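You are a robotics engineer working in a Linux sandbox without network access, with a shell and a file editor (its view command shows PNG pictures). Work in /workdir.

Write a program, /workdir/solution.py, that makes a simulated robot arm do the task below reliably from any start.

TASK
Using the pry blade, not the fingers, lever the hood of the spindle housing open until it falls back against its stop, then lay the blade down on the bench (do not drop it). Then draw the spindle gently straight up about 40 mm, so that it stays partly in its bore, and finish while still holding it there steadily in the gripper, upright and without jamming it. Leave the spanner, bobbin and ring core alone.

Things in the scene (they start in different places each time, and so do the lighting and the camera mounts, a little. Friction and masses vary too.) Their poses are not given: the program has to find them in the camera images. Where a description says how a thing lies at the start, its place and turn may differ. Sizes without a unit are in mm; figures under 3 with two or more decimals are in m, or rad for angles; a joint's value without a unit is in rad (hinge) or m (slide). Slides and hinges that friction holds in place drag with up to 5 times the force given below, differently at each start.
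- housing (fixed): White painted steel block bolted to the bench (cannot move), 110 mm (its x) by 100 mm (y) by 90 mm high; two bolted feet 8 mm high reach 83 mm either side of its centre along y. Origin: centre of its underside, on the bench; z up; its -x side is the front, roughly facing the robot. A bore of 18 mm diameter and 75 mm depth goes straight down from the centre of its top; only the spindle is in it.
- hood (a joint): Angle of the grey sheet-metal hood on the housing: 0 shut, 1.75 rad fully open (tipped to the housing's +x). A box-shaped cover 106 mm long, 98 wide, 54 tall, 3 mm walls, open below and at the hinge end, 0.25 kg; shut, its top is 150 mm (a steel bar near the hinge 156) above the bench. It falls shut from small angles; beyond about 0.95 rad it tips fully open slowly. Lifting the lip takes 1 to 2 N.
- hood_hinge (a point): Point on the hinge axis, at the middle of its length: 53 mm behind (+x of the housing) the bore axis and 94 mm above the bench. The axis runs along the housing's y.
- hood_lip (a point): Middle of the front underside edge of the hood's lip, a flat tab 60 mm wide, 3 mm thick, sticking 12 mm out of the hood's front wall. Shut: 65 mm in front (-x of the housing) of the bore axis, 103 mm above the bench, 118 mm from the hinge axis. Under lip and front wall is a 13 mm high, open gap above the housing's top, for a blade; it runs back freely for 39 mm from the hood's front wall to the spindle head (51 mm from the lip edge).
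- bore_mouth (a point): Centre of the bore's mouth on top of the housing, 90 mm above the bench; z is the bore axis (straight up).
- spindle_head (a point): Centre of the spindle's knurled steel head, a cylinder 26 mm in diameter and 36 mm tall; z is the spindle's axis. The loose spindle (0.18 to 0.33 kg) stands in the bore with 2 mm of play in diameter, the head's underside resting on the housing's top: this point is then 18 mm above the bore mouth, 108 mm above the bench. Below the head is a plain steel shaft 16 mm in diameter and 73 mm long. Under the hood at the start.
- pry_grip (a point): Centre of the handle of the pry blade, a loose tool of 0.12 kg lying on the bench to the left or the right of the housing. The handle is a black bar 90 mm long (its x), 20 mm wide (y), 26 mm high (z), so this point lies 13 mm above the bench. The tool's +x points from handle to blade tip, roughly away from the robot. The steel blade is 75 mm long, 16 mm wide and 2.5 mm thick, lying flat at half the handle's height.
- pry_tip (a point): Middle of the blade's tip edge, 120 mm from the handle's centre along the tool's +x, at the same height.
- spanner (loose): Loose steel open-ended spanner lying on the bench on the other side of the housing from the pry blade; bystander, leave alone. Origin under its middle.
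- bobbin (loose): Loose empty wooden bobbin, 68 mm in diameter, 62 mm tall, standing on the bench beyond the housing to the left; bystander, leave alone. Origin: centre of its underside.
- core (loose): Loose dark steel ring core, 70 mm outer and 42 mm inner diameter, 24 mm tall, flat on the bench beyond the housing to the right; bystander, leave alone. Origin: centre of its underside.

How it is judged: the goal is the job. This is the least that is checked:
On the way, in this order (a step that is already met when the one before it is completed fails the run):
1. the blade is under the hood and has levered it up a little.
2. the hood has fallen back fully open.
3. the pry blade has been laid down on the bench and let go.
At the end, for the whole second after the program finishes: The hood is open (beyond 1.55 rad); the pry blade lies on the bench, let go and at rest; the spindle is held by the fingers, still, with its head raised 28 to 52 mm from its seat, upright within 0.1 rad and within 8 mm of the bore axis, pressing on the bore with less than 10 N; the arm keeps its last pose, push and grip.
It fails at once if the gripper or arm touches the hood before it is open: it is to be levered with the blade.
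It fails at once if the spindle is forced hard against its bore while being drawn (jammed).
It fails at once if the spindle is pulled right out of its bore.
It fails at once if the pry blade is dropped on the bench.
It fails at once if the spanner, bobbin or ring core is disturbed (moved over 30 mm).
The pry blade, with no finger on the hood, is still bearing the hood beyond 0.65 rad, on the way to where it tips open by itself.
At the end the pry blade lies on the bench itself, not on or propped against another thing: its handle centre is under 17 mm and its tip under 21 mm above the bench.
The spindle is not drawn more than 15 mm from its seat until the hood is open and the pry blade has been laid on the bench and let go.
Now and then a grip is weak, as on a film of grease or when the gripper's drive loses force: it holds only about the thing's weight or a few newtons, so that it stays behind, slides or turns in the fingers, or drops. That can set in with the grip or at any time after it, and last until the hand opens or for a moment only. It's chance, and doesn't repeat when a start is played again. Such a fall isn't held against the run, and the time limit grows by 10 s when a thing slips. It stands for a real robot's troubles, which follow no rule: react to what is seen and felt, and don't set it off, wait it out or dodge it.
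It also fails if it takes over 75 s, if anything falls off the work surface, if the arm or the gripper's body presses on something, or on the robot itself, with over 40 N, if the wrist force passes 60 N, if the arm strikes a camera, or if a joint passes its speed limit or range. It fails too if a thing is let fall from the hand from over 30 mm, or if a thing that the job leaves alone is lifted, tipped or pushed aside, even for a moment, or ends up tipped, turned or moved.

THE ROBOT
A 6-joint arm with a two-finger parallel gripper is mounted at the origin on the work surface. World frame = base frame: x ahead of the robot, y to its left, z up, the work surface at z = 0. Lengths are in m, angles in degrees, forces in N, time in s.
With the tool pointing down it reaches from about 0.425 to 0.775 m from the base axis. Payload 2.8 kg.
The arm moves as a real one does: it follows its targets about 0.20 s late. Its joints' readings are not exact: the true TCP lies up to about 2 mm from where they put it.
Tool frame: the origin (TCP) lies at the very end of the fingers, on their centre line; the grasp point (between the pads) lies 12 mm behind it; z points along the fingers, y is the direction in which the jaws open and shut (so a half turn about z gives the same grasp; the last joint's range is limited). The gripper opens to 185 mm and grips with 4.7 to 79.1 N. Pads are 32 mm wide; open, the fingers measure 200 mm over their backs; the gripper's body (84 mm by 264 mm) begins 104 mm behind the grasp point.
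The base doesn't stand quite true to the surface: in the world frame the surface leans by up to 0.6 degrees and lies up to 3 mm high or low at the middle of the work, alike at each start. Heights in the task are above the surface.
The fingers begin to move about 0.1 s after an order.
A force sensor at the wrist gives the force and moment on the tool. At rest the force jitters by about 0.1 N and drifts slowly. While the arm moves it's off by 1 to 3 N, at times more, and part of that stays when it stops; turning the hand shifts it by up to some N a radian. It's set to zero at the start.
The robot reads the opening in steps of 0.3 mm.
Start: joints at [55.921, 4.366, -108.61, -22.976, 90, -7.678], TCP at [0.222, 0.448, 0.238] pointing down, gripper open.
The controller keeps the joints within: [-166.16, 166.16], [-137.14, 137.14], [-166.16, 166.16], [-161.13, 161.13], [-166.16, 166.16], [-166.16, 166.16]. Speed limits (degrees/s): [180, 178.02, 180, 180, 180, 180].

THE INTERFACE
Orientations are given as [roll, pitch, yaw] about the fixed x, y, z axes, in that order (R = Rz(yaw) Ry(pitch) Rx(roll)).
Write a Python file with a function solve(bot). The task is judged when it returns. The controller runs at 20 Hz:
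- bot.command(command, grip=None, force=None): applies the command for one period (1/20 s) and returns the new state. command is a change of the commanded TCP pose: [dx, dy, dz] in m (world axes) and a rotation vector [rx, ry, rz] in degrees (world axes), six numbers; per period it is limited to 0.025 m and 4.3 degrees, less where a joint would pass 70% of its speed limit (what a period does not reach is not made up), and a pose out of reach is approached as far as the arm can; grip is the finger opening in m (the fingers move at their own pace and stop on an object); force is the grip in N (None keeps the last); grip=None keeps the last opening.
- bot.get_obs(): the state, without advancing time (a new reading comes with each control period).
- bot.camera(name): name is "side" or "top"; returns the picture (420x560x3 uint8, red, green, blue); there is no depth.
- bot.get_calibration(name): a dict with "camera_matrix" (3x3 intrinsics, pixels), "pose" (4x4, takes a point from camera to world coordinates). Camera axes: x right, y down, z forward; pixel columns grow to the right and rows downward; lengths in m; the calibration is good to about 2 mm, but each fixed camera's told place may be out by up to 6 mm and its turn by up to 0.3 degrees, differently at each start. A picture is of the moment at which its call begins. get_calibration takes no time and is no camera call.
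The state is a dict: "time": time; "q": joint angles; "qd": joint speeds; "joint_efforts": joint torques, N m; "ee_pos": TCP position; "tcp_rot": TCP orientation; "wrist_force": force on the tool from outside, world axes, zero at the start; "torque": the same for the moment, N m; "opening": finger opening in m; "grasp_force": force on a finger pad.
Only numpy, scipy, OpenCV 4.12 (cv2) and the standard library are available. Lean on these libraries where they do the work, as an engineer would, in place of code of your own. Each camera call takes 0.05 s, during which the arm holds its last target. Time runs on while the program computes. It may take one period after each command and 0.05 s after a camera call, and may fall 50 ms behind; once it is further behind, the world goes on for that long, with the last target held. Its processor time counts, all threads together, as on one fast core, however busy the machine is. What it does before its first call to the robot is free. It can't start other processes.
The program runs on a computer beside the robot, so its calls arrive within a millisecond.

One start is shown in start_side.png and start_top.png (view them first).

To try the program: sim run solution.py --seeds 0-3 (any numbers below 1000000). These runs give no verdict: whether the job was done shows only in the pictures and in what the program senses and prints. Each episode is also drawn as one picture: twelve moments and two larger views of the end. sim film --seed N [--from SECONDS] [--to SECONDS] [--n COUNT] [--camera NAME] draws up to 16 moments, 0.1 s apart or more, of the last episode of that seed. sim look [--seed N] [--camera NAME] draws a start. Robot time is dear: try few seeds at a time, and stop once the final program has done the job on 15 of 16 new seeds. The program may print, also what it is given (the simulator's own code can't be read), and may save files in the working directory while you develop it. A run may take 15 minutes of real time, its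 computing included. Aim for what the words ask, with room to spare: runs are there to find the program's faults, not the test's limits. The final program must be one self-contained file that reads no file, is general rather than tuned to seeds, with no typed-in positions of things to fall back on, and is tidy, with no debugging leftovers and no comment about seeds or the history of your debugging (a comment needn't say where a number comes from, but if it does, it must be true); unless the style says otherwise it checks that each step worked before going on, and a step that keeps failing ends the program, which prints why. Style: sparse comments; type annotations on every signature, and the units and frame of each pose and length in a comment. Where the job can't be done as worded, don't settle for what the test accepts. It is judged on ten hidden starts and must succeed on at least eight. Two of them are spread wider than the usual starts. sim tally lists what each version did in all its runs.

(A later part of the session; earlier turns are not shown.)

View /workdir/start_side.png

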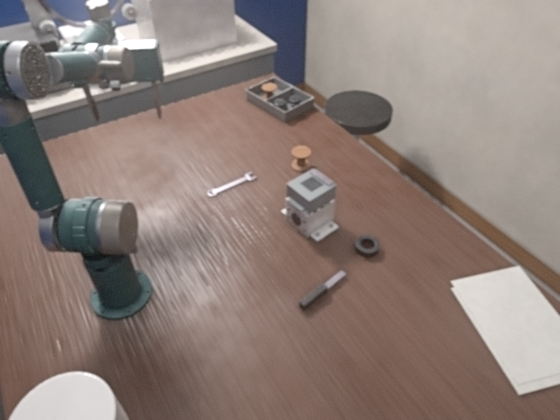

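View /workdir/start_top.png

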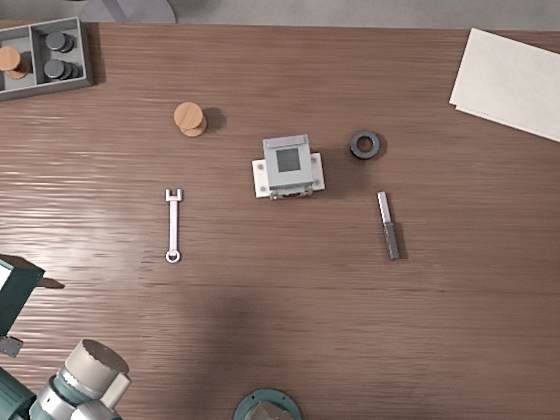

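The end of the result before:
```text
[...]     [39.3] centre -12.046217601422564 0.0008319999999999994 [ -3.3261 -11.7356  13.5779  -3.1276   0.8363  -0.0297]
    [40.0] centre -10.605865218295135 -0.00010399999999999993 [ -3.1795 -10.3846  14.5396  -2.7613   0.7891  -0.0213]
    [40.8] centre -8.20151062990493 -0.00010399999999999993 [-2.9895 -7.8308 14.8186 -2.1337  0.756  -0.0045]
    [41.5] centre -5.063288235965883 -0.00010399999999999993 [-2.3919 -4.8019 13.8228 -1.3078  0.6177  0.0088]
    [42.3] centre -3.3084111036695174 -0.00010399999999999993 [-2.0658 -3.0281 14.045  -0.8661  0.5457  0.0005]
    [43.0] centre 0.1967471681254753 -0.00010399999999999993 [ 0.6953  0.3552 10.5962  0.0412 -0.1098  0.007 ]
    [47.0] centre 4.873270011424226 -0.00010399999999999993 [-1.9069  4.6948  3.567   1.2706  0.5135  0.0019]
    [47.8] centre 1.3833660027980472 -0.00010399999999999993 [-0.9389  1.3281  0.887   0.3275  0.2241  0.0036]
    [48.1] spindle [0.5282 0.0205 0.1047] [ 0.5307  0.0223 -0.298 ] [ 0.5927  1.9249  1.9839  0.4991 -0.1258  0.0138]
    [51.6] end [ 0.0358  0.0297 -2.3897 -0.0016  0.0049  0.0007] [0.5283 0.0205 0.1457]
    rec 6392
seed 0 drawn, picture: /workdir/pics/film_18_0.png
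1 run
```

View /workdir/pics/film_18_0.png

```bash
cd /workdir; cat > lg.py <<'E'
import pickle,sys,numpy as np
D=pickle.load(open(f'rec/{sys.argv[1]}.pkl','rb'));L=D['log']
a=[float(x) for x in sys.argv[2:]]
for t0,t1,st in zip(a[::3],a[1::3],a[2::3]):
    for r in L[(L[:,0]>=t0)&(L[:,0]<=t1)][::int(st)]:
        print('%5.2f | %6.1f %6.1f %6.1f | %5.1f %5.1f %5.1f | %5.1f %5.1f %5.1f | %6.3f %6.3f %6.3f | %5.1f %5.1f | %4.0f'%(r[0],*r[1:4],*(r[4:7]-r[1:4]),*r[7:16]))
    print()
E
python3 lg.py 6392 2.5 6.7 2 14 28 3 28 33.5 2 37 40 2 47.5 52 2
```

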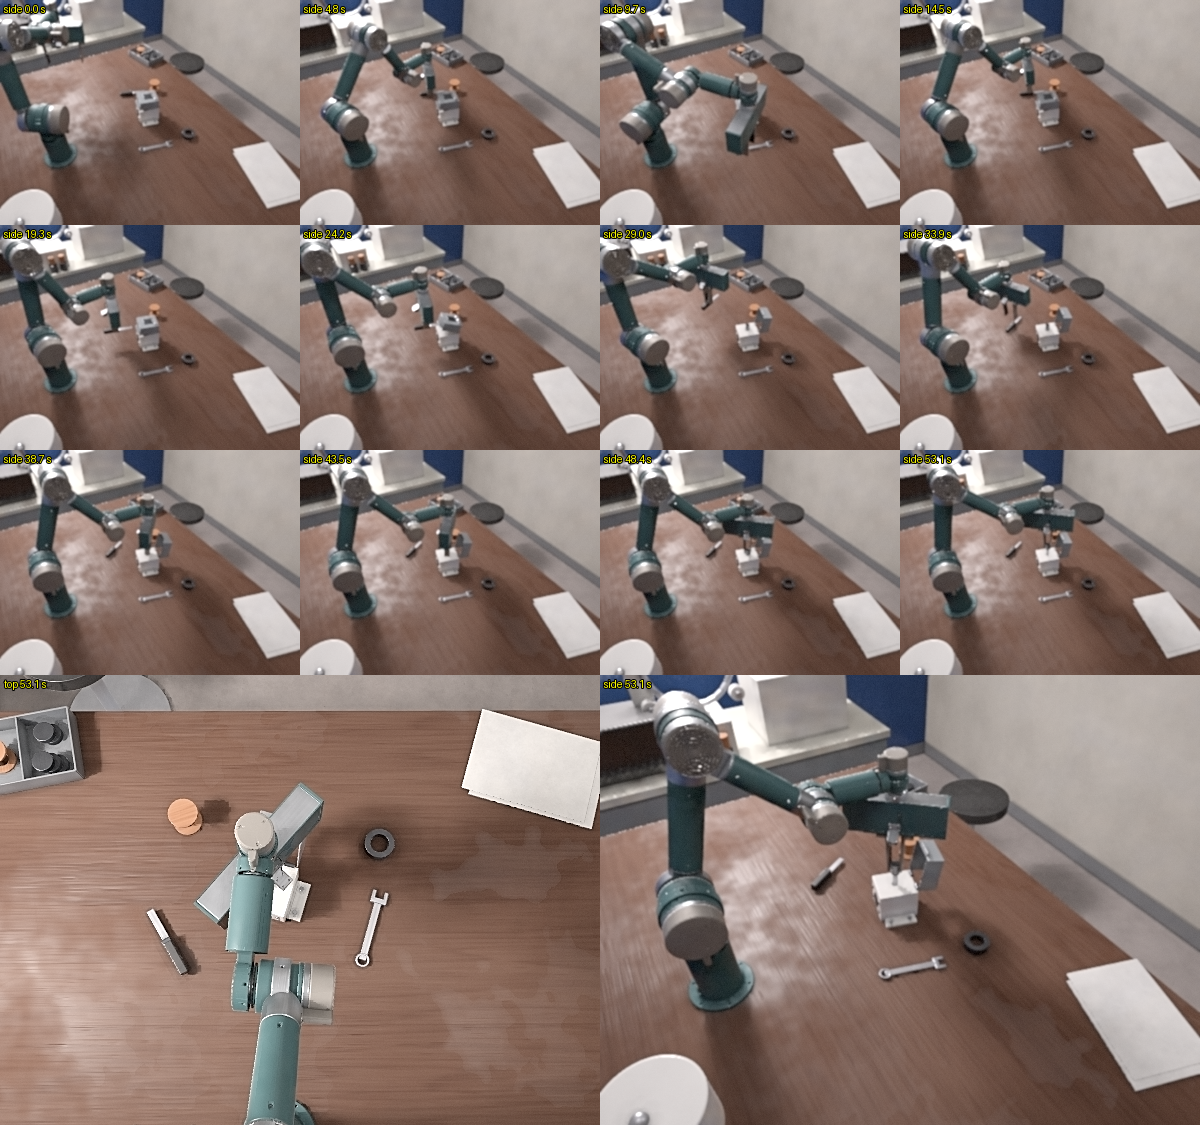

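```text
 2.53 |  529.5  254.7   92.6 |   4.0   2.6  54.7 |   2.8  -5.8   0.8 | -0.214 -0.129 -0.069 |  59.9   0.0 |  -20
 2.63 |  529.5  254.7   68.6 |   3.9   2.5  52.3 |   4.4  -5.8   0.1 | -0.209 -0.139 -0.075 |  59.9   0.0 |  -20
 2.73 |  529.5  254.7   50.7 |   3.4   2.4  43.9 |   5.0  -5.0  -1.5 | -0.208 -0.145 -0.065 |  59.9   0.0 |  -20
 2.83 |  529.5  254.7   41.2 |   2.6   2.1  30.6 |   4.6  -5.0  -0.9 | -0.211 -0.147 -0.068 |  59.9   0.0 |  -20
 2.93 |  529.5  254.7   40.0 |   1.8   1.8  15.2 |   4.5  -5.3  -1.2 | -0.203 -0.163 -0.061 |  59.9   0.0 |  -20
 3.03 |  529.5  254.7   40.0 |   1.4   1.6   6.5 |   4.6  -5.9  -0.6 | -0.214 -0.147 -0.053 |  59.9   0.0 |  -20
 3.13 |  529.5  254.7   40.0 |   1.4   1.4   3.7 |   4.3  -5.6  -0.4 | -0.213 -0.140 -0.068 |  59.9   0.0 |  -20
 3.23 |  529.5  254.7   40.0 |   1.4   1.1   3.0 |   4.4  -5.8  -0.2 | -0.210 -0.151 -0.066 |  59.9   0.0 |  -20
 3.33 |  529.5  254.7   39.3 |   1.2   0.9   3.1 |   4.4  -5.7  -0.0 | -0.214 -0.143 -0.070 |  59.9   0.0 |  -20
 3.43 |  529.5  254.7   35.9 |   1.0   0.8   5.7 |   4.3  -5.6   0.3 | -0.211 -0.141 -0.063 |  59.9   0.0 |  -20
 3.53 |  529.5  254.7   32.4 |   0.9   0.7   7.4 |   4.6  -5.4  -0.1 | -0.196 -0.151 -0.056 |  59.9   0.0 |  -20
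 3.63 |  529.5  254.7   28.8 |   0.6   0.5   7.6 |   4.1  -5.8  -0.5 | -0.212 -0.158 -0.061 |  59.9   0.0 |  -20
 3.73 |  529.5  254.7   25.2 |   0.3   0.5   7.4 |   4.4  -5.6  -0.1 | -0.211 -0.161 -0.071 |  59.9   0.0 |  -20
 3.83 |  529.5  254.7   21.6 |   0.2   0.4   7.4 |   4.5  -5.8   0.2 | -0.205 -0.150 -0.064 |  59.9   0.0 |  -20
 3.93 |  529.5  254.7   18.0 |   0.3   0.4   7.4 |   4.0  -5.4  -0.4 | -0.210 -0.142 -0.065 |  59.9   0.0 |  -20
 4.03 |  529.5  254.7   14.4 |   0.3   0.4   7.4 |   4.1  -5.4   0.3 | -0.208 -0.147 -0.063 |  59.9   0.0 |  -20
 4.13 |  529.5  254.7   10.9 |   0.3   0.4   7.5 |   4.5  -6.4   0.1 | -0.207 -0.162 -0.072 |  59.9   0.0 |  -20
 4.23 |  529.5  254.7    7.3 |   0.3   0.4   7.5 |   4.5  -5.9   0.2 | -0.202 -0.158 -0.063 |  59.9   0.0 |  -20
 4.33 |  529.5  254.7    5.0 |   0.3   0.4   6.2 |   4.2  -5.6  -0.0 | -0.204 -0.156 -0.060 |  59.9   0.0 |  -20
 4.43 |  529.5  254.7    5.0 |   0.1   0.3   2.9 |   4.2  -5.4  -0.3 | -0.208 -0.154 -0.060 |  59.9   0.0 |  -20
 4.53 |  529.5  254.7    5.0 |   0.0   0.2   1.3 |   4.4  -5.5  -0.3 | -0.199 -0.149 -0.058 |  59.9   0.0 |  -20
 4.63 |  529.5  254.7    5.0 |   0.3   0.3   1.0 |   4.4  -5.5   0.1 | -0.202 -0.144 -0.069 |  59.9   0.0 |  -20
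 4.73 |  529.5  254.7    5.0 |   0.4   0.3   1.0 |   4.4  -5.7   0.1 | -0.211 -0.155 -0.068 |  54.0   0.0 |  -20
 4.83 |  529.5  254.7    5.0 |   0.4   0.4   1.0 |   4.3  -5.6   0.1 | -0.210 -0.153 -0.059 |  46.5   0.0 |  -20
 4.93 |  529.5  254.7    5.0 |   0.4   0.3   0.9 |   4.4  -5.5   0.1 | -0.212 -0.150 -0.070 |  38.4   0.0 |  -20
 5.03 |  529.5  254.7    5.0 |   0.4   0.3   0.9 |   4.3  -5.6   0.0 | -0.212 -0.143 -0.071 |  30.3   0.0 |  -20
 5.13 |  529.5  254.7    5.0 |   0.4   0.3   0.9 |   3.9  -5.8   0.2 | -0.267 -0.101 -0.058 |  22.5   0.2 |  -20
 5.23 |  529.5  254.7    5.0 |   0.4   0.3   0.8 |   4.1  -5.5   0.7 | -0.164 -0.112 -0.070 |  20.0  15.0 |  -20
 5.33 |  529.5  254.7    5.0 |   0.4   0.3   0.9 |   4.2  -5.5   0.6 | -0.186 -0.147 -0.072 |  20.0  15.0 |  -20
 5.43 |  529.5  254.7    5.0 |   0.4   0.3   0.8 |   4.1  -5.6   0.7 | -0.255 -0.130 -0.072 |  19.7  60.0 |  -20
 5.53 |  529.5  254.7    5.0 |   0.4   0.3   0.9 |   4.1  -5.8   0.7 | -0.263 -0.142 -0.077 |  19.7  60.0 |  -20
 5.63 |  529.5  254.7    5.0 |   0.4   0.3   0.8 |   4.1  -5.8   0.9 | -0.257 -0.141 -0.068 |  19.7  60.0 |  -20
 5.73 |  529.5  254.7    7.8 |   0.4   0.3  -2.0 |   4.7  -5.6   0.8 | -0.193 -0.218 -0.063 |  20.0   7.5 |  -20
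 5.83 |  529.5  254.7   15.9 |   0.4   0.3 -10.0 |   4.7  -5.6  -0.9 | -0.180 -0.197 -0.067 |  20.0   6.1 |  -20
 5.93 |  529.5  254.7   28.1 |  -1.2  -0.2 -20.1 |   4.9  -5.3  -1.5 | -0.185 -0.179 -0.059 |  20.0   6.1 |  -20
 6.03 |  529.5  254.7   42.9 |  -2.6  -0.7 -26.7 |   4.8  -5.4  -1.1 | -0.162 -0.200 -0.071 |  20.0   6.1 |  -20
 6.13 |  529.5  254.7   58.2 |  -3.0  -0.9 -29.7 |   3.8  -5.8  -0.4 | -0.222 -0.151 -0.058 |   7.5   0.0 |  -20
 6.23 |  529.5  254.7   71.9 |  -2.4  -0.6 -29.0 |   3.8  -5.9   0.1 | -0.209 -0.165 -0.057 |   0.9   0.0 |  -20
 6.33 |  529.5  254.7   82.2 |  -2.0  -0.5 -24.8 |   3.8  -6.0   0.7 | -0.207 -0.168 -0.077 |   0.3   0.0 |  -20
 6.43 |  529.5  254.7   87.8 |  -1.6  -0.4 -17.5 |   4.0  -5.7   0.1 | -0.213 -0.157 -0.062 |   0.3   0.0 |  -20
 6.53 |  529.5  254.7   88.5 |  -1.3  -0.2  -8.6 |   3.8  -6.1   0.6 | -0.210 -0.145 -0.067 |   0.3   0.0 |  -20
 6.63 |  529.5  254.7   88.5 |  -0.6  -0.0  -3.1 |   4.3  -5.5   0.6 | -0.196 -0.164 -0.065 |   0.3   0.0 |  -20

14.03 |  528.2  256.1   40.0 |   1.2   0.4   3.9 |   4.1  -5.8  -0.5 | -0.217 -0.164 -0.070 |  59.9   0.0 |  -20
14.18 |  528.2  256.1   40.0 |   1.3   0.7   2.7 |   4.3  -5.5   0.2 | -0.218 -0.140 -0.072 |  59.9   0.0 |  -20
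14.32 |  528.2  256.1   37.7 |   0.9   0.7   4.2 |   4.4  -5.6   0.1 | -0.207 -0.147 -0.067 |  59.9   0.0 |  -20
14.47 |  528.2  256.1   32.4 |   0.9   0.7   7.3 |   4.5  -5.7   0.5 | -0.222 -0.144 -0.058 |  59.9   0.0 |  -20
14.62 |  528.2  256.1   27.0 |   0.4   0.5   7.5 |   4.3  -5.9  -0.0 | -0.209 -0.148 -0.069 |  59.9   0.0 |  -20
14.78 |  528.2  256.1   21.6 |   0.2   0.4   7.4 |   4.5  -5.7   0.5 | -0.202 -0.145 -0.058 |  59.9   0.0 |  -20
14.93 |  528.2  256.1   16.2 |   0.2   0.4   7.4 |   4.5  -5.9  -0.2 | -0.210 -0.172 -0.070 |  59.9   0.0 |  -20
15.07 |  528.2  256.1   10.9 |   0.2   0.4   7.5 |   4.2  -5.5   0.4 | -0.206 -0.157 -0.073 |  59.9   0.0 |  -20
15.22 |  528.2  256.1    5.7 |   0.2   0.4   7.3 |   4.4  -5.5   0.2 | -0.215 -0.154 -0.061 |  59.9   0.0 |  -20
15.38 |  528.2  256.1    5.0 |   0.1   0.4   3.0 |   4.5  -5.9  -0.1 | -0.211 -0.159 -0.071 |  59.9   0.0 |  -20
15.53 |  528.2  256.1    5.0 |   0.1   0.4   1.1 |   4.2  -5.7  -0.1 | -0.221 -0.145 -0.072 |  59.9   0.0 |  -20
15.68 |  528.2  256.1    5.0 |   0.3   0.5   1.1 |   4.6  -5.7   0.2 | -0.219 -0.160 -0.062 |  54.0   0.0 |  -20
15.82 |  528.2  256.1    5.0 |   0.4   0.5   1.0 |   4.5  -5.6  -0.0 | -0.215 -0.158 -0.061 |  42.4   0.0 |  -20
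15.97 |  528.2  256.1    5.0 |   0.3   0.5   0.9 |   4.3  -5.5   0.1 | -0.215 -0.154 -0.061 |  30.3   0.0 |  -20
16.12 |  528.2  256.1    5.0 |   0.4   0.4   0.9 |   4.6  -5.3   0.4 | -0.193 -0.209 -0.078 |  20.0  15.0 |  -20
16.27 |  528.2  256.1    5.0 |   0.3   0.4   0.8 |   4.3  -5.3   0.5 | -0.152 -0.151 -0.073 |  20.0  15.0 |  -20
16.43 |  528.2  256.1    5.0 |   0.3   0.4   0.8 |   4.4  -5.7   0.5 | -0.259 -0.160 -0.067 |  19.7  60.0 |  -20
16.57 |  528.2  256.1    5.0 |   0.3   0.4   0.8 |   4.3  -5.7   0.4 | -0.247 -0.141 -0.064 |  19.7  60.0 |  -20
16.73 |  528.2  256.1   11.3 |   0.4   0.4  -5.4 |   4.4  -5.7   0.4 | -0.246 -0.156 -0.049 |  19.7  60.0 |  -20
16.88 |  528.2  256.1   28.1 |  -1.3  -0.2 -20.2 |   4.6  -5.8  -2.2 | -0.229 -0.169 -0.065 |  19.7  60.0 |  -20
17.02 |  528.2  256.1   50.6 |  -3.2  -0.9 -28.8 |   3.9  -5.7  -1.1 | -0.225 -0.154 -0.066 |  19.7  60.0 |  -20
17.18 |  528.2  256.1   71.9 |  -2.6  -0.7 -29.2 |   4.3  -5.5  -0.9 | -0.215 -0.182 -0.057 |  19.7  60.0 |  -20
17.32 |  528.2  256.1   85.7 |  -2.0  -0.5 -21.7 |   4.0  -5.4  -0.9 | -0.209 -0.170 -0.068 |  19.7  60.0 |  -20
17.48 |  528.2  256.1   88.5 |  -1.5  -0.3  -8.8 |   4.7  -5.2  -1.1 | -0.223 -0.160 -0.061 |  19.7  60.0 |  -20
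17.62 |  526.6  256.6   88.5 |   1.0  -0.4  -2.0 |   4.5  -5.4  -1.1 | -0.212 -0.177 -0.062 |  19.7  60.0 |  -20
17.77 |  504.2  263.4   88.5 |  22.7  -6.1   0.6 |   6.3  -5.6  -0.4 | -0.221 -0.376 -0.065 |  19.7  60.0 |  -20
17.93 |  466.1  275.1   88.5 |  43.2 -12.3   1.0 |   5.6  -5.4  -0.9 | -0.260 -0.297 -0.075 |  19.7  60.0 |  -20
18.07 |  431.3  285.8   88.5 |  45.2 -12.5   1.0 |   4.5  -4.9  -1.0 | -0.216 -0.191 -0.067 |  19.7  60.0 |  -20
18.23 |  417.3  290.1   88.5 |  25.6  -6.5   1.0 |   2.9  -6.2  -1.2 | -0.172 -0.057 -0.070 |  19.7  60.0 |  -20
18.38 |  414.6  281.3   88.5 |   9.4   7.3   1.2 |   3.8  -4.5  -0.5 | -0.124 -0.066 -0.084 |  19.7  60.0 |  -20
18.52 |  407.0  256.3   88.5 |   9.4  27.4   1.0 |   4.2  -4.4  -1.0 | -0.058 -0.162 -0.064 |  19.7  60.0 |  -20
18.68 |  395.6  219.3   88.5 |  13.1  43.9   0.8 |   5.0  -4.5  -1.1 | -0.096 -0.190 -0.076 |  19.7  60.0 |  -20
18.82 |  382.4  176.4   88.5 |  16.5  53.4   0.9 |   4.4  -3.2  -1.0 | -0.139 -0.186 -0.071 |  19.7  60.0 |  -19
18.98 |  369.6  134.7   88.5 |  17.4  54.4   1.0 |   4.0  -5.4  -1.8 | -0.200 -0.177 -0.061 |  19.7  60.0 |  -19
19.12 |  359.3  101.1   88.5 |  15.2  46.7   1.0 |   3.6  -6.7  -0.6 | -0.259 -0.157 -0.059 |  19.7  60.0 |  -18
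19.27 |  353.2   81.2   88.5 |  10.4  31.9   1.0 |   3.3  -6.3  -1.3 | -0.292 -0.155 -0.065 |  19.7  60.0 |  -18
19.43 |  352.0   77.2   88.5 |   4.1  13.0   1.0 |   4.1  -6.3  -1.4 | -0.324 -0.135 -0.070 |  19.7  60.0 |  -17
19.57 |  352.0   77.2   88.5 |   1.3   3.9   0.9 |   4.5  -5.7  -1.0 | -0.248 -0.152 -0.063 |  19.7  60.0 |  -17
19.73 |  352.0   77.2   88.5 |   0.6   1.5   0.8 |   4.3  -5.3  -1.0 | -0.204 -0.168 -0.069 |  19.7  60.0 |  -17
19.88 |  352.0   77.2   88.5 |   0.3   0.7   0.7 |   4.2  -5.4  -1.2 | -0.199 -0.164 -0.061 |  19.7  60.0 |  -17
20.02 |  352.7   77.0   88.5 |  -0.5   0.7   0.7 |   4.3  -5.2  -1.0 | -0.186 -0.172 -0.061 |  19.7  60.0 |  -17
20.18 |  355.7   76.1   88.5 |  -3.3   1.2   0.7 |   4.6  -5.2  -0.9 | -0.187 -0.177 -0.067 |  19.7  60.0 |  -17
20.32 |  359.1   75.0   88.5 |  -5.4   1.5   0.9 |   4.2  -5.2  -1.3 | -0.190 -0.125 -0.065 |  19.7  60.0 |  -17
20.48 |  362.4   74.0   88.5 |  -3.6   1.7   1.7 |   4.5  -5.3  -0.8 | -0.199 -0.189 -0.072 |  19.7  60.0 |  -17
20.62 |  365.8   73.0   88.5 |  -3.8   1.7   1.1 |   4.4  -5.3  -1.4 | -0.201 -0.164 -0.065 |  19.7  60.0 |  -17
20.77 |  369.1   71.9   88.5 |  -3.9   1.7   0.9 |   4.1  -5.4  -1.1 | -0.196 -0.166 -0.071 |  19.7  60.0 |  -17
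20.93 |  372.5   70.9   88.5 |  -3.9   1.7   0.8 |   4.0  -5.4  -1.5 | -0.207 -0.165 -0.057 |  19.7  60.0 |  -17
21.07 |  375.9   69.9   88.5 |  -3.9   1.7   0.8 |   4.6  -5.4  -1.2 | -0.206 -0.172 -0.061 |  19.7  60.0 |  -17
21.23 |  379.2   68.9   88.5 |  -4.0   1.7   0.8 |   4.8  -5.5  -1.0 | -0.193 -0.161 -0.053 |  19.7  60.0 |  -17
21.38 |  382.6   67.8   88.5 |  -4.0   1.7   0.8 |   4.2  -5.2  -0.9 | -0.189 -0.163 -0.071 |  19.7  60.0 |  -17
21.52 |  385.9   66.8   88.5 |  -4.0   1.7   0.8 |   4.1  -5.0  -1.2 | -0.204 -0.161 -0.078 |  19.7  60.0 |  -17
21.68 |  389.3   65.8   88.5 |  -4.0   1.7   0.8 |   4.3  -5.2  -1.3 | -0.207 -0.168 -0.055 |  19.7  60.0 |  -17
21.82 |  392.6   64.7   88.5 |  -3.9   1.7   0.8 |   4.8  -5.3  -1.2 | -0.204 -0.164 -0.062 |  19.7  60.0 |  -17
21.98 |  396.0   63.7   88.5 |  -4.0   1.7   0.7 |   4.1  -5.2  -0.9 | -0.195 -0.162 -0.072 |  19.7  60.0 |  -17
22.12 |  399.0   62.8   88.5 |  -3.6   1.6   0.8 |   4.4  -5.5  -1.0 | -0.208 -0.165 -0.060 |  19.7  60.0 |  -17
22.27 |  399.7   62.5   88.5 |  -1.4   0.9   0.8 |   4.3  -5.3  -1.1 | -0.202 -0.184 -0.053 |  19.7  60.0 |  -17
22.43 |  399.7   62.5   88.5 |  -0.1   0.5   0.7 |   4.6  -5.1  -1.0 | -0.212 -0.172 -0.054 |  19.7  60.0 |  -17
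22.57 |  399.7   62.5   90.7 |  -0.1   0.4  -1.7 |   4.2  -5.1  -0.9 | -0.211 -0.182 -0.075 |  19.7  60.0 |  -17
22.73 |  399.7   62.5   93.1 |  -0.8   0.4  -4.0 |   4.2  -5.4  -1.5 | -0.215 -0.174 -0.050 |  19.7  60.0 |  -17
22.88 |  399.9   62.5   95.4 |  -0.2   0.5  -3.1 |   4.5  -4.8  -1.1 | -0.209 -0.174 -0.072 |  19.7  60.0 |  -17
23.02 |  400.8   62.2  102.1 |  -1.0   0.7  -6.8 |   4.0  -5.2  -1.5 | -0.197 -0.164 -0.074 |  19.7  60.0 |  -17
23.18 |  402.3   61.8  109.7 |  -2.0   1.0  -8.9 |   3.3  -4.8  -3.0 | -0.136  0.036 -0.062 |  19.7  60.0 |  -17
23.32 |  404.3   61.1  117.1 |  -2.1   1.1  -8.6 |   4.0  -5.1  -2.5 | -0.154  0.009 -0.068 |  19.7  60.0 |  -17
23.48 |  406.6   60.4  123.5 |  -2.2   1.2  -7.4 |   4.1  -5.4  -2.4 | -0.147  0.015 -0.052 |  19.7  60.0 |  -17
23.62 |  407.2   60.3  125.0 |  -0.5   0.8  -2.4 |   4.5  -5.3  -1.9 | -0.181 -0.026 -0.077 |  19.7  60.0 |  -17
23.77 |  407.2   60.3  125.0 |   0.4   0.5   0.3 |   4.7  -5.1  -1.9 | -0.182 -0.156 -0.045 |  19.7  60.0 |  -17
23.98 |  408.5   59.8  128.2 |  -1.3   0.8  -2.7 |   4.6  -5.3  -2.6 | -0.160 -0.141 -0.056 |  19.7  60.0 |  -17
24.12 |  411.8   58.9  134.9 |  -3.7   1.5  -7.0 |   4.2  -4.9  -2.7 | -0.124 -0.022 -0.051 |  19.7  60.0 |  -17
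24.27 |  415.6   57.7  141.5 |  -4.3   1.8  -7.4 |   4.3  -5.3  -2.0 | -0.170 -0.030 -0.059 |  19.7  60.0 |  -17
24.43 |  419.9   56.4  147.8 |  -4.7   2.0  -7.0 |   4.1  -5.3  -1.6 | -0.152 -0.032 -0.059 |  19.7  60.0 |  -17
24.57 |  423.1   55.4  152.0 |  -3.9   1.7  -5.0 |   4.5  -5.2  -1.8 | -0.157 -0.078 -0.059 |  19.7  60.0 |  -17
24.73 |  423.4   55.3  152.3 |  -0.7   0.8  -0.7 |   3.9  -5.1  -1.5 | -0.179 -0.124 -0.065 |  19.7  60.0 |  -17
24.93 |  423.7   55.2  152.6 |  -0.2   0.5   0.1 |   4.3  -5.1  -1.8 | -0.158 -0.131 -0.045 |  19.7  60.0 |  -17
25.07 |  427.2   54.1  156.6 |  -3.5   1.5  -3.5 |   4.2  -5.1  -2.2 | -0.115 -0.094 -0.056 |  19.7  60.0 |  -17
25.23 |  432.5   52.5  162.0 |  -5.9   2.2  -5.6 |   4.3  -5.7  -1.9 | -0.182 -0.058 -0.063 |  19.7  60.0 |  -17
25.38 |  438.2   50.7  166.9 |  -6.5   2.5  -5.2 |   4.3  -5.4  -1.9 | -0.195 -0.130 -0.072 |  19.7  60.0 |  -17
25.52 |  444.0   48.9  171.2 |  -6.5   2.6  -3.5 |   4.9  -5.6  -2.6 | -0.192 -0.133 -0.061 |  19.7  60.0 |  -17
25.68 |  446.9   48.1  173.1 |  -3.5   1.7  -0.5 |   4.2  -5.2  -1.0 | -0.199 -0.157 -0.065 |  19.7  60.0 |  -17
25.82 |  446.9   48.1  173.1 |  -0.4   0.7   0.9 |   4.4  -5.4  -1.0 | -0.203 -0.186 -0.064 |  19.7  60.0 |  -17
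26.02 |  448.2   47.7  173.9 |  -1.3   0.9  -0.1 |   4.1  -5.2  -1.1 | -0.191 -0.163 -0.070 |  19.7  60.0 |  -17
26.18 |  453.9   45.9  177.2 |  -5.7   2.2  -2.6 |   4.0  -5.2  -1.6 | -0.194 -0.133 -0.065 |  19.7  60.0 |  -17
26.32 |  460.6   43.8  180.4 |  -7.6   2.9  -3.1 |   4.0  -5.3  -1.3 | -0.197 -0.147 -0.055 |  19.7  60.0 |  -17
26.48 |  467.6   41.7  183.1 |  -8.1   3.1  -2.6 |   4.3  -5.5  -1.1 | -0.215 -0.162 -0.066 |  19.7  60.0 |  -17
26.62 |  473.8   39.8  184.9 |  -7.6   2.9  -1.8 |   4.0  -5.2  -1.0 | -0.222 -0.167 -0.072 |  19.7  60.0 |  -17
26.77 |  475.3   39.3  185.3 |  -3.0   1.5  -0.2 |   4.4  -5.5  -1.2 | -0.211 -0.203 -0.062 |  19.7  60.0 |  -17
26.93 |  475.3   39.3  185.3 |  -0.5   0.7   0.5 |   4.3  -5.1  -1.2 | -0.220 -0.186 -0.071 |  19.7  60.0 |  -17
27.12 |  463.5   42.9  185.3 |  11.7  -3.0   0.6 |   4.4  -5.3  -1.2 | -0.200 -0.188 -0.061 |  19.7  60.0 |  -17
27.27 |  432.7   52.4  185.3 |  33.9 -11.2   0.6 |   6.2  -6.1  -1.7 | -0.270 -0.318 -0.060 |  19.7  60.0 |  -17
27.43 |  394.6   64.1  185.3 |  45.5 -15.1   0.4 |   4.6  -5.6  -1.3 | -0.230 -0.239 -0.066 |  19.7  60.0 |  -17
27.57 |  363.7   73.6  185.3 |  43.2 -13.6   2.2 |   4.0  -4.7  -0.8 | -0.199 -0.154 -0.062 |  19.7  60.0 |  -17
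27.73 |  352.0   77.2  185.3 |  24.2  -7.6   2.6 |   2.9  -4.7  -1.4 | -0.170 -0.021 -0.076 |  19.7  60.0 |  -17
27.93 |  356.1   84.8  185.3 |   1.6  -8.8   2.3 |   3.7  -6.0  -1.2 | -0.235 -0.078 -0.069 |  19.7  60.0 |  -17

28.02 |  362.7   97.9  185.3 |  -6.6 -17.8   1.6 |   4.6  -5.8  -0.1 | -0.273 -0.147 -0.066 |  19.7  60.0 |  -16
28.12 |  371.0  116.8  185.3 | -15.3 -28.2  -1.5 |   3.5  -5.3  -1.6 | -0.272 -0.065 -0.059 |  19.7  60.0 |  -13
28.23 |  379.5  140.0  185.3 | -17.7 -37.9  -1.6 |   3.6  -5.0  -0.9 | -0.249 -0.152 -0.059 |  19.7  60.0 |   -9
28.32 |  386.9  165.6  185.3 | -17.3 -45.2  -1.5 |   3.9  -4.1  -0.8 | -0.229 -0.183 -0.056 |  19.7  60.0 |   -3
28.43 |  392.4  191.0  185.3 | -14.9 -48.4  -1.5 |   3.0  -4.3  -0.2 | -0.170 -0.199 -0.036 |  19.7  60.0 |    4
28.52 |  395.8  213.3  185.3 | -11.5 -46.6  -1.7 |   3.5  -3.4  -1.5 | -0.087 -0.193 -0.031 |  19.7  60.0 |   11
28.62 |  397.6  229.9  185.3 |  -8.1 -39.6  -1.8 |   3.9  -2.0  -1.8 | -0.033 -0.195 -0.013 |  19.7  60.0 |   18
28.73 |  398.3  238.8  185.3 |  -5.5 -27.9  -2.0 |   2.9  -0.6  -0.8 |  0.032 -0.163 -0.026 |  19.7  60.0 |   23
28.82 |  398.3  239.9  185.3 |  -3.7 -14.1  -2.1 |   2.8  -1.5  -1.5 |  0.074 -0.152 -0.022 |  20.0   7.0 |   27
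28.93 |  398.3  239.9  185.3 |  -2.7  -5.9  -1.7 |   2.9  -0.7  -1.4 |  0.038 -0.102 -0.033 |  20.0   7.0 |   30
29.02 |  398.3  239.9  185.3 |  -1.4  -2.3  -0.6 |   2.9  -0.5  -0.3 | -0.025 -0.110 -0.028 |  20.0   7.0 |   30
29.12 |  398.3  239.9  185.3 |  -0.6  -1.1   0.1 |   3.0  -1.2  -1.0 | -0.023 -0.103 -0.011 |  20.0   7.0 |   31
29.23 |  398.3  239.9  183.8 |  -0.1  -0.5   2.0 |   2.5  -1.6  -1.2 | -0.045 -0.109 -0.019 |  20.0   7.0 |   31
29.32 |  398.3  239.9  179.4 |   0.6  -0.0   6.4 |   2.7  -1.6  -0.8 | -0.061 -0.070 -0.023 |  20.0   7.0 |   31
29.43 |  398.3  239.9  172.3 |   2.8   1.1  13.5 |   3.0  -1.1   0.3 | -0.033 -0.135 -0.021 |  20.0   7.0 |   31
29.52 |  398.3  239.9  162.6 |   3.2   1.3  18.5 |   2.5  -0.3  -0.8 | -0.035 -0.100 -0.019 |  20.0   7.0 |   31
29.62 |  398.3  239.9  150.8 |   2.0   0.9  21.5 |   2.1  -0.7  -1.7 | -0.058 -0.090 -0.031 |  20.0   7.0 |   31
29.73 |  398.3  239.9  137.3 |   2.0   0.9  25.1 |   2.4  -1.0  -1.0 | -0.042 -0.100 -0.020 |  20.0   7.0 |   31
29.82 |  398.3  239.9  122.5 |   2.2   1.0  28.2 |   3.0  -0.3  -0.5 | -0.048 -0.092 -0.027 |  20.0   7.0 |   31
29.93 |  398.3  239.9  107.1 |   2.3   1.0  30.2 |   3.3  -0.8  -1.5 | -0.041 -0.092 -0.020 |  20.0   7.0 |   31
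30.02 |  398.3  239.9   91.5 |   2.3   1.1  31.1 |   2.3  -1.3  -0.8 | -0.051 -0.095 -0.020 |  20.0   7.0 |   31
30.12 |  398.3  239.9   76.3 |   2.2   1.0  30.9 |   2.3  -1.2  -0.3 | -0.031 -0.105 -0.031 |  20.0   7.0 |   31
30.23 |  398.3  239.9   62.1 |   2.1   1.0  29.7 |   3.0  -1.0  -1.4 | -0.040 -0.109 -0.027 |  20.0   7.0 |   31
30.32 |  398.3  239.9   49.4 |   2.0   0.9  27.4 |   2.7  -1.3  -1.2 | -0.043 -0.114 -0.018 |  20.0   7.0 |   31
30.43 |  398.3  239.9   38.6 |   1.8   0.9  24.2 |   2.9  -1.4  -1.7 | -0.045 -0.100 -0.037 |  20.0   7.0 |   31
30.52 |  398.3  239.9   30.1 |   1.6   0.8  20.1 |   2.7  -1.5  -1.2 | -0.039 -0.108 -0.022 |  20.0   7.0 |   31
30.62 |  398.3  239.9   24.3 |   1.3   0.7  15.4 |   2.1  -1.8  -1.9 | -0.043 -0.098 -0.030 |  20.0   7.0 |   31
30.73 |  398.3  239.9   21.4 |   1.1   0.6  10.1 |   2.1  -0.9  -1.6 | -0.036 -0.102 -0.017 |  20.0   7.0 |   31
30.82 |  398.3  239.9   21.0 |   0.8   0.4   5.0 |   2.8  -1.2  -1.4 | -0.037 -0.105 -0.030 |  20.0   7.0 |   31
30.93 |  398.3  239.9   21.0 |   0.6   0.4   2.3 |   2.6  -1.5  -1.2 | -0.052 -0.100 -0.024 |  20.0   7.0 |   31
31.02 |  398.3  239.9   21.0 |   0.7   0.5   1.7 |   2.8  -1.3  -1.2 | -0.040 -0.106 -0.023 |  20.0   7.0 |   31
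31.12 |  398.3  239.9   21.0 |   0.8   0.6   1.5 |   2.7  -1.3  -0.9 | -0.051 -0.107 -0.025 |  20.0   7.0 |   31
31.23 |  398.3  239.9   20.6 |   0.7   0.5   1.8 |   2.9  -1.2  -0.9 | -0.037 -0.110 -0.022 |  20.0   7.0 |   31
31.32 |  398.3  239.9   19.5 |   0.6   0.5   2.6 |   2.8  -1.3  -1.0 | -0.051 -0.119 -0.021 |  20.0   7.0 |   31
31.43 |  398.3  239.9   18.2 |   0.6   0.5   3.1 |   2.7  -1.4  -0.9 | -0.037 -0.105 -0.028 |  20.0   7.0 |   31
31.52 |  398.3  239.9   16.9 |   0.4   0.4   3.2 |   2.7  -1.2  -1.0 | -0.041 -0.100 -0.021 |  20.0   7.0 |   31
31.62 |  398.3  239.9   15.6 |   0.3   0.4   3.2 |   2.6  -1.1  -0.8 | -0.048 -0.108 -0.015 |  20.0   7.0 |   31
31.73 |  398.3  239.9   14.4 |   0.3   0.4   3.1 |   2.6  -1.1  -1.0 | -0.037 -0.096 -0.029 |  20.0   7.0 |   31
31.82 |  398.3  239.9   13.1 |   0.3   0.4   3.1 |   3.0  -1.0  -1.0 | -0.036 -0.097 -0.029 |  20.0   7.0 |   31
31.93 |  398.3  239.9   11.8 |   0.3   0.4   3.1 |   2.6  -1.1  -1.2 | -0.037 -0.105 -0.025 |  20.0   7.0 |   31
32.02 |  398.3  239.9   10.5 |   0.2   0.5   3.2 |   2.7  -1.0  -0.8 | -0.032 -0.118 -0.033 |  20.0   7.0 |   31
32.12 |  398.3  239.9    9.3 |   0.2   0.5   3.1 |   2.7  -1.1  -0.8 | -0.040 -0.113 -0.010 |  20.0   7.0 |   31
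32.23 |  398.3  239.9    8.0 |   0.2   0.6   3.2 |   2.6  -1.1  -0.5 | -0.048 -0.102 -0.018 |  20.0   7.0 |   31
32.33 |  398.3  239.9    6.7 |   0.5   0.7   3.4 |   2.8  -0.6   1.3 |  0.079 -0.033 -0.065 |  20.0   7.0 |   31
32.42 |  398.3  239.9    5.5 |   0.6   0.8   3.5 |   3.5  -0.8   1.8 | -0.000 -0.155 -0.024 |  20.0   7.0 |   31
32.52 |  399.2  240.7    8.6 |   0.3   0.2  -0.2 |  -1.8  -3.1  14.8 | -0.514  1.022 -0.022 |  20.0   7.0 |   31
32.62 |  399.2  240.7    8.6 |   0.4   0.2  -0.4 |   1.4  -1.1  13.4 | -0.023  0.193 -0.026 |  20.0   7.0 |   31
32.73 |  399.2  240.7    8.6 |  -1.0  -0.4  -1.6 |   3.0  -1.2   0.4 | -0.057 -0.101 -0.016 |  25.9   0.0 |   31
32.83 |  399.2  240.7    8.6 |  -1.9  -0.7  -1.9 |   2.7  -1.3   0.2 | -0.053 -0.093 -0.016 |  33.4   0.0 |   31
32.92 |  399.2  240.7    8.6 |  -2.1  -0.6  -1.3 |   2.5  -1.3   0.2 | -0.048 -0.104 -0.022 |  41.5   0.0 |   31
33.02 |  399.2  240.7    8.6 |  -1.4  -0.2  -0.5 |   2.7  -1.1   0.1 | -0.045 -0.092 -0.017 |  48.4   0.0 |   31
33.12 |  399.2  240.7    8.6 |  -0.6   0.1   0.1 |   2.7  -0.9   0.1 | -0.047 -0.095 -0.022 |  49.9   0.0 |   31
33.23 |  399.2  240.7    8.6 |  -0.2   0.3   0.4 |   3.0  -1.2   0.1 | -0.049 -0.097 -0.020 |  49.9   0.0 |   31
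33.33 |  399.2  240.7    9.8 |  -0.0   0.4  -0.6 |   2.9  -1.2   0.1 | -0.049 -0.094 -0.018 |  49.9   0.0 |   31
33.42 |  399.2  240.7   19.1 |  -0.3   0.2  -9.6 |   2.8  -1.2  -0.1 | -0.039 -0.114 -0.035 |  54.0   0.0 |   31

37.02 |  530.7   22.3  122.8 |   0.3   0.4   9.6 |   4.4  -7.4   0.1 | -0.267 -0.131 -0.073 |  59.9   0.0 |  -40
37.12 |  530.7   22.3  118.1 |   0.3   0.4   9.6 |   3.8  -7.7   0.4 | -0.264 -0.133 -0.082 |  59.9   0.0 |  -40
37.23 |  530.7   22.3  113.4 |   0.3   0.4   9.6 |   4.0  -7.8   0.3 | -0.271 -0.141 -0.077 |  59.9   0.0 |  -40
37.33 |  530.7   22.3  108.7 |   0.3   0.4   9.6 |   4.2  -7.5   0.3 | -0.273 -0.134 -0.086 |  59.9   0.0 |  -40
37.42 |  530.7   22.3  104.6 |   0.3   0.4   9.0 |   4.2  -7.5   0.1 | -0.275 -0.152 -0.077 |  59.9   0.0 |  -40
37.52 |  530.7   22.3  104.0 |   0.1   0.4   5.1 |   3.9  -7.8  -0.3 | -0.276 -0.135 -0.078 |  59.9   0.0 |  -40
37.62 |  530.7   22.3  104.0 |  -0.1   0.4   2.0 |   3.7  -7.7  -0.4 | -0.274 -0.139 -0.076 |  59.9   0.0 |  -40
37.73 |  530.7   22.3  104.0 |   0.1   0.4   1.2 |   3.9  -7.6   0.1 | -0.257 -0.143 -0.090 |  59.9   0.0 |  -40
37.83 |  530.7   22.3  104.0 |   0.4   0.4   1.2 |   3.9  -7.4   0.1 | -0.277 -0.145 -0.086 |  59.9   0.0 |  -40
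37.92 |  530.7   22.3  104.0 |   0.4   0.4   1.1 |   4.0  -7.6   0.2 | -0.273 -0.135 -0.084 |  59.9   0.0 |  -40
38.02 |  530.7   22.3  104.0 |   0.4   0.4   1.0 |   3.7  -7.3   0.3 | -0.272 -0.138 -0.081 |  59.9   0.0 |  -40
38.12 |  530.7   22.3  104.0 |   0.3   0.4   0.9 |   3.9  -7.6   0.4 | -0.274 -0.132 -0.083 |  59.9   0.0 |  -40
38.23 |  530.7   22.3  104.0 |   0.3   0.4   0.9 |   3.8  -7.5   0.3 | -0.281 -0.142 -0.077 |  58.7   0.0 |  -40
38.33 |  530.7   22.3  104.0 |   0.3   0.4   0.8 |   4.0  -7.4   0.3 | -0.279 -0.132 -0.076 |  54.9   0.0 |  -40
38.42 |  530.7   22.3  104.0 |   0.3   0.4   0.8 |   4.0  -7.4   0.3 | -0.271 -0.142 -0.087 |  51.2   0.0 |  -40
38.52 |  530.7   22.3  104.0 |   0.3   0.4   0.8 |   4.1  -7.5   0.2 | -0.267 -0.143 -0.093 |  47.1   0.0 |  -40
38.62 |  530.7   22.3  104.0 |   0.3   0.4   0.8 |   4.0  -7.6   0.1 | -0.284 -0.143 -0.092 |  43.1   0.0 |  -40
38.73 |  530.7   22.3  104.0 |   0.3   0.4   0.8 |   4.1  -7.4   0.3 | -0.279 -0.139 -0.078 |  39.0   0.0 |  -40
38.83 |  530.7   22.3  104.0 |   0.3   0.4   0.8 |   4.0  -7.4   0.1 | -0.277 -0.145 -0.080 |  34.9   0.0 |  -40
38.92 |  530.7   22.3  104.0 |   0.3  -0.2   0.8 |   1.5 -10.3   4.6 | -1.012  0.612 -0.078 |  31.2   2.1 |  -40
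39.02 |  530.7   22.3  104.0 |   0.2  -2.1   0.9 |  -6.0 -15.1  13.8 | -2.261  2.495 -0.108 |  27.1   6.2 |  -40
39.12 |  530.7   22.3  104.0 |   0.2  -2.5   0.8 |  -6.3 -14.3  13.9 | -2.140  2.514 -0.092 |  26.8   6.1 |  -40
39.23 |  530.7   22.3  104.0 |   0.2  -2.5   0.9 |  -6.4 -14.2  13.9 | -2.134  2.515 -0.102 |  26.8   6.1 |  -40
39.33 |  530.6   22.2  104.0 |   0.3  -2.4   0.9 |  -6.2 -14.2  13.8 | -2.137  2.509 -0.101 |  26.8   6.1 |  -40
39.42 |  530.4   22.0  104.0 |   0.5  -2.2   0.9 |  -6.4 -14.2  14.0 | -2.125  2.531 -0.101 |  26.8   6.1 |  -40
39.52 |  530.2   21.8  104.0 |   0.7  -2.2   0.9 |  -6.4 -14.2  14.0 | -2.100  2.530 -0.094 |  26.5   6.1 |  -40
39.62 |  530.1   21.5  104.0 |   0.8  -2.1   0.8 |  -5.8 -14.3  14.3 | -2.155  2.446 -0.089 |  26.2   6.1 |  -40
39.73 |  530.1   21.5  104.0 |   0.7  -2.3   0.7 |  -5.3 -13.7  14.6 | -1.980  2.292 -0.081 |  25.9   6.1 |  -40
39.83 |  530.1   21.5  104.0 |   0.7  -2.4   0.7 |  -5.1 -13.4  14.7 | -1.889  2.252 -0.101 |  25.9   6.1 |  -40
39.92 |  530.1   21.5  104.0 |   0.6  -2.4   0.7 |  -5.1 -13.2  15.0 | -1.882  2.252 -0.081 |  25.9   6.1 |  -40

47.52 |  528.1   20.1  104.0 |   0.4   0.6   0.8 |  -2.3   1.0   0.8 |  0.304  0.935  0.006 |  25.9   6.0 |   50
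47.62 |  528.1   20.1  104.0 |   0.3   0.6   0.7 |  -1.0   0.3   0.6 |  0.120  0.534 -0.002 |  25.9   6.0 |   50
47.73 |  528.1   20.1  104.0 |   0.3   0.6   0.8 |  -0.5   0.0   0.9 |  0.051  0.414 -0.013 |  25.9   6.0 |   50
47.83 |  528.1   20.1  104.0 |   0.2   0.6   0.7 |  -0.1   0.3   1.2 |  0.121  0.322 -0.005 |  25.3  30.0 |   50
47.92 |  528.1   20.1  104.0 |   0.2   0.5   0.7 |   0.1   0.8   1.4 |  0.259  0.286 -0.007 |  25.3  30.0 |   50
48.02 |  528.1   20.1  104.0 |   0.1   0.4   0.7 |   0.2   1.4   1.9 |  0.365  0.256  0.005 |  25.3  30.0 |   50
48.23 |  528.1   20.1  104.1 |   0.1   0.3   0.6 |  -0.1   1.5   2.8 |  0.475  0.271 -0.007 |  25.3  30.0 |   50
48.33 |  528.1   20.1  105.0 |   0.1   0.2  -0.3 |  -0.1   1.3   1.8 |  0.404  0.257 -0.007 |  25.3  30.0 |   50
48.42 |  528.1   20.1  106.4 |  -0.0  -0.0  -1.6 |   0.2   0.8  -2.7 |  0.240  0.250 -0.022 |  25.3  30.0 |   50
48.52 |  528.1   20.1  108.0 |   0.0  -0.0  -2.4 |   0.3   0.6  -2.7 |  0.242  0.173 -0.008 |  25.3  30.0 |   50
48.62 |  528.1   20.1  109.6 |  -0.9  -0.1  -3.2 |   1.4  -0.5  -2.1 | -0.005 -0.071 -0.004 |  25.3  30.0 |   50
48.73 |  528.1   20.1  111.2 |  -1.9   0.0  -3.9 |   2.2  -0.1  -2.7 |  0.068 -0.351 -0.007 |  25.3  30.0 |   50
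48.83 |  528.1   20.1  112.8 |  -1.3  -0.0  -3.5 |   1.3  -0.0  -2.4 |  0.055 -0.104  0.001 |  25.3  30.0 |   50
48.92 |  528.1   20.1  114.5 |  -0.6  -0.1  -3.0 |   1.4  -0.4  -2.2 | -0.019 -0.054 -0.015 |  25.3  30.0 |   50
49.02 |  528.1   20.1  116.1 |  -0.3  -0.1  -2.7 |   1.7  -0.4  -2.1 | -0.006 -0.043 -0.003 |  25.3  30.0 |   50
49.12 |  528.1   20.1  117.7 |  -0.1  -0.2  -2.6 |   1.0   0.2  -2.2 |  0.099  0.068 -0.005 |  25.3  30.0 |   50
49.23 |  528.1   20.1  119.3 |  -0.1  -0.1  -2.6 |   0.4   0.8  -2.5 |  0.159  0.140 -0.013 |  25.3  30.0 |   50
49.33 |  528.1   20.1  120.9 |  -0.0  -0.2  -2.5 |   0.5   0.9  -2.2 |  0.224  0.186 -0.004 |  25.3  30.0 |   50
49.42 |  528.1   20.1  122.5 |   0.0  -0.1  -2.5 |   0.2   0.6  -2.5 |  0.271  0.222 -0.012 |  25.3  30.0 |   50
49.52 |  528.1   20.1  124.1 |   0.0  -0.2  -2.5 |   0.0   0.8  -2.3 |  0.309  0.283 -0.010 |  25.3  30.0 |   50
49.62 |  528.1   20.1  125.7 |   0.2   0.0  -2.3 |   0.5   0.6  -2.6 |  0.196  0.178 -0.010 |  25.3  30.0 |   50
49.73 |  528.1   20.1  127.3 |   0.3   0.1  -2.2 |   0.6   0.2  -2.2 |  0.167  0.157 -0.007 |  25.3  30.0 |   50
49.83 |  528.1   20.1  128.9 |   0.3   0.2  -2.2 |   0.6   0.1  -2.3 |  0.095  0.106 -0.004 |  25.3  30.0 |   50
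49.92 |  528.1   20.1  130.5 |   0.3   0.3  -2.2 |   1.0   0.3  -2.3 |  0.039  0.068  0.004 |  25.3  30.0 |   50
50.02 |  528.1   20.1  132.1 |   0.4   0.3  -2.2 |   1.2   0.2  -2.3 |  0.016  0.026 -0.007 |  25.3  30.0 |   50
50.12 |  528.1   20.1  133.7 |   0.4   0.3  -2.2 |   1.0  -0.1  -2.4 | -0.005  0.000 -0.012 |  25.3  30.0 |   50
50.23 |  528.1   20.1  135.3 |   0.4   0.3  -2.2 |   1.1  -0.1  -2.3 | -0.029 -0.037  0.001 |  25.3  30.0 |   50
50.33 |  528.1   20.1  137.0 |   0.3   0.4  -2.2 |   1.1  -0.2  -2.3 | -0.027 -0.044 -0.004 |  25.3  30.0 |   50
50.42 |  528.1   20.1  138.6 |   0.3   0.4  -2.2 |   1.0  -0.2  -2.3 | -0.020 -0.037 -0.015 |  25.3  30.0 |   50
50.52 |  528.1   20.1  140.2 |   0.3   0.4  -2.3 |   0.9  -0.3  -2.7 | -0.023 -0.048  0.004 |  25.3  30.0 |   50
50.62 |  528.1   20.1  141.8 |   0.3   0.4  -2.3 |   1.0  -0.1  -2.2 | -0.015 -0.038 -0.013 |  25.3  30.0 |   50
50.73 |  528.1   20.1  143.3 |   0.3   0.4  -2.2 |   1.1  -0.2  -2.1 | -0.029 -0.029 -0.006 |  25.3  30.0 |   50
50.83 |  528.1   20.1  144.6 |   0.3   0.4  -1.8 |   1.1  -0.1  -2.0 | -0.015 -0.035 -0.007 |  25.3  30.0 |   50
50.92 |  528.1   20.1  145.0 |   0.3   0.4  -0.8 |   1.0  -0.4  -2.2 | -0.011 -0.042 -0.006 |  25.3  30.0 |   50
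51.02 |  528.1   20.1  145.0 |   0.4   0.4   0.2 |   1.2  -0.3  -2.2 | -0.023 -0.040 -0.006 |  25.3  30.0 |   50
51.12 |  528.1   20.1  145.0 |   0.3   0.4   0.6 |   1.2  -0.4  -2.3 | -0.023 -0.025  0.006 |  25.3  30.0 |   50
51.23 |  528.1   20.1  145.0 |   0.2   0.4   0.6 |   1.2  -0.3  -2.3 | -0.020 -0.042  0.003 |  25.3  30.0 |   50
51.33 |  528.1   20.1  145.0 |   0.2   0.4   0.6 |   1.1  -0.2  -2.2 | -0.015 -0.031 -0.007 |  25.3  30.0 |   50
51.42 |  528.1   20.1  145.0 |   0.2   0.4   0.7 |   1.1  -0.2  -2.3 | -0.026 -0.038 -0.006 |  25.3  30.0 |   50
51.52 |  528.1   20.1  145.0 |   0.2   0.4   0.7 |   1.1  -0.2  -2.2 | -0.015 -0.038 -0.014 |  25.3  30.0 |   50
51.62 |  528.1   20.1  145.0 |   0.2   0.4   0.7 |   1.2  -0.3  -2.2 | -0.024 -0.042  0.002 |  25.3  30.0 |   50
```

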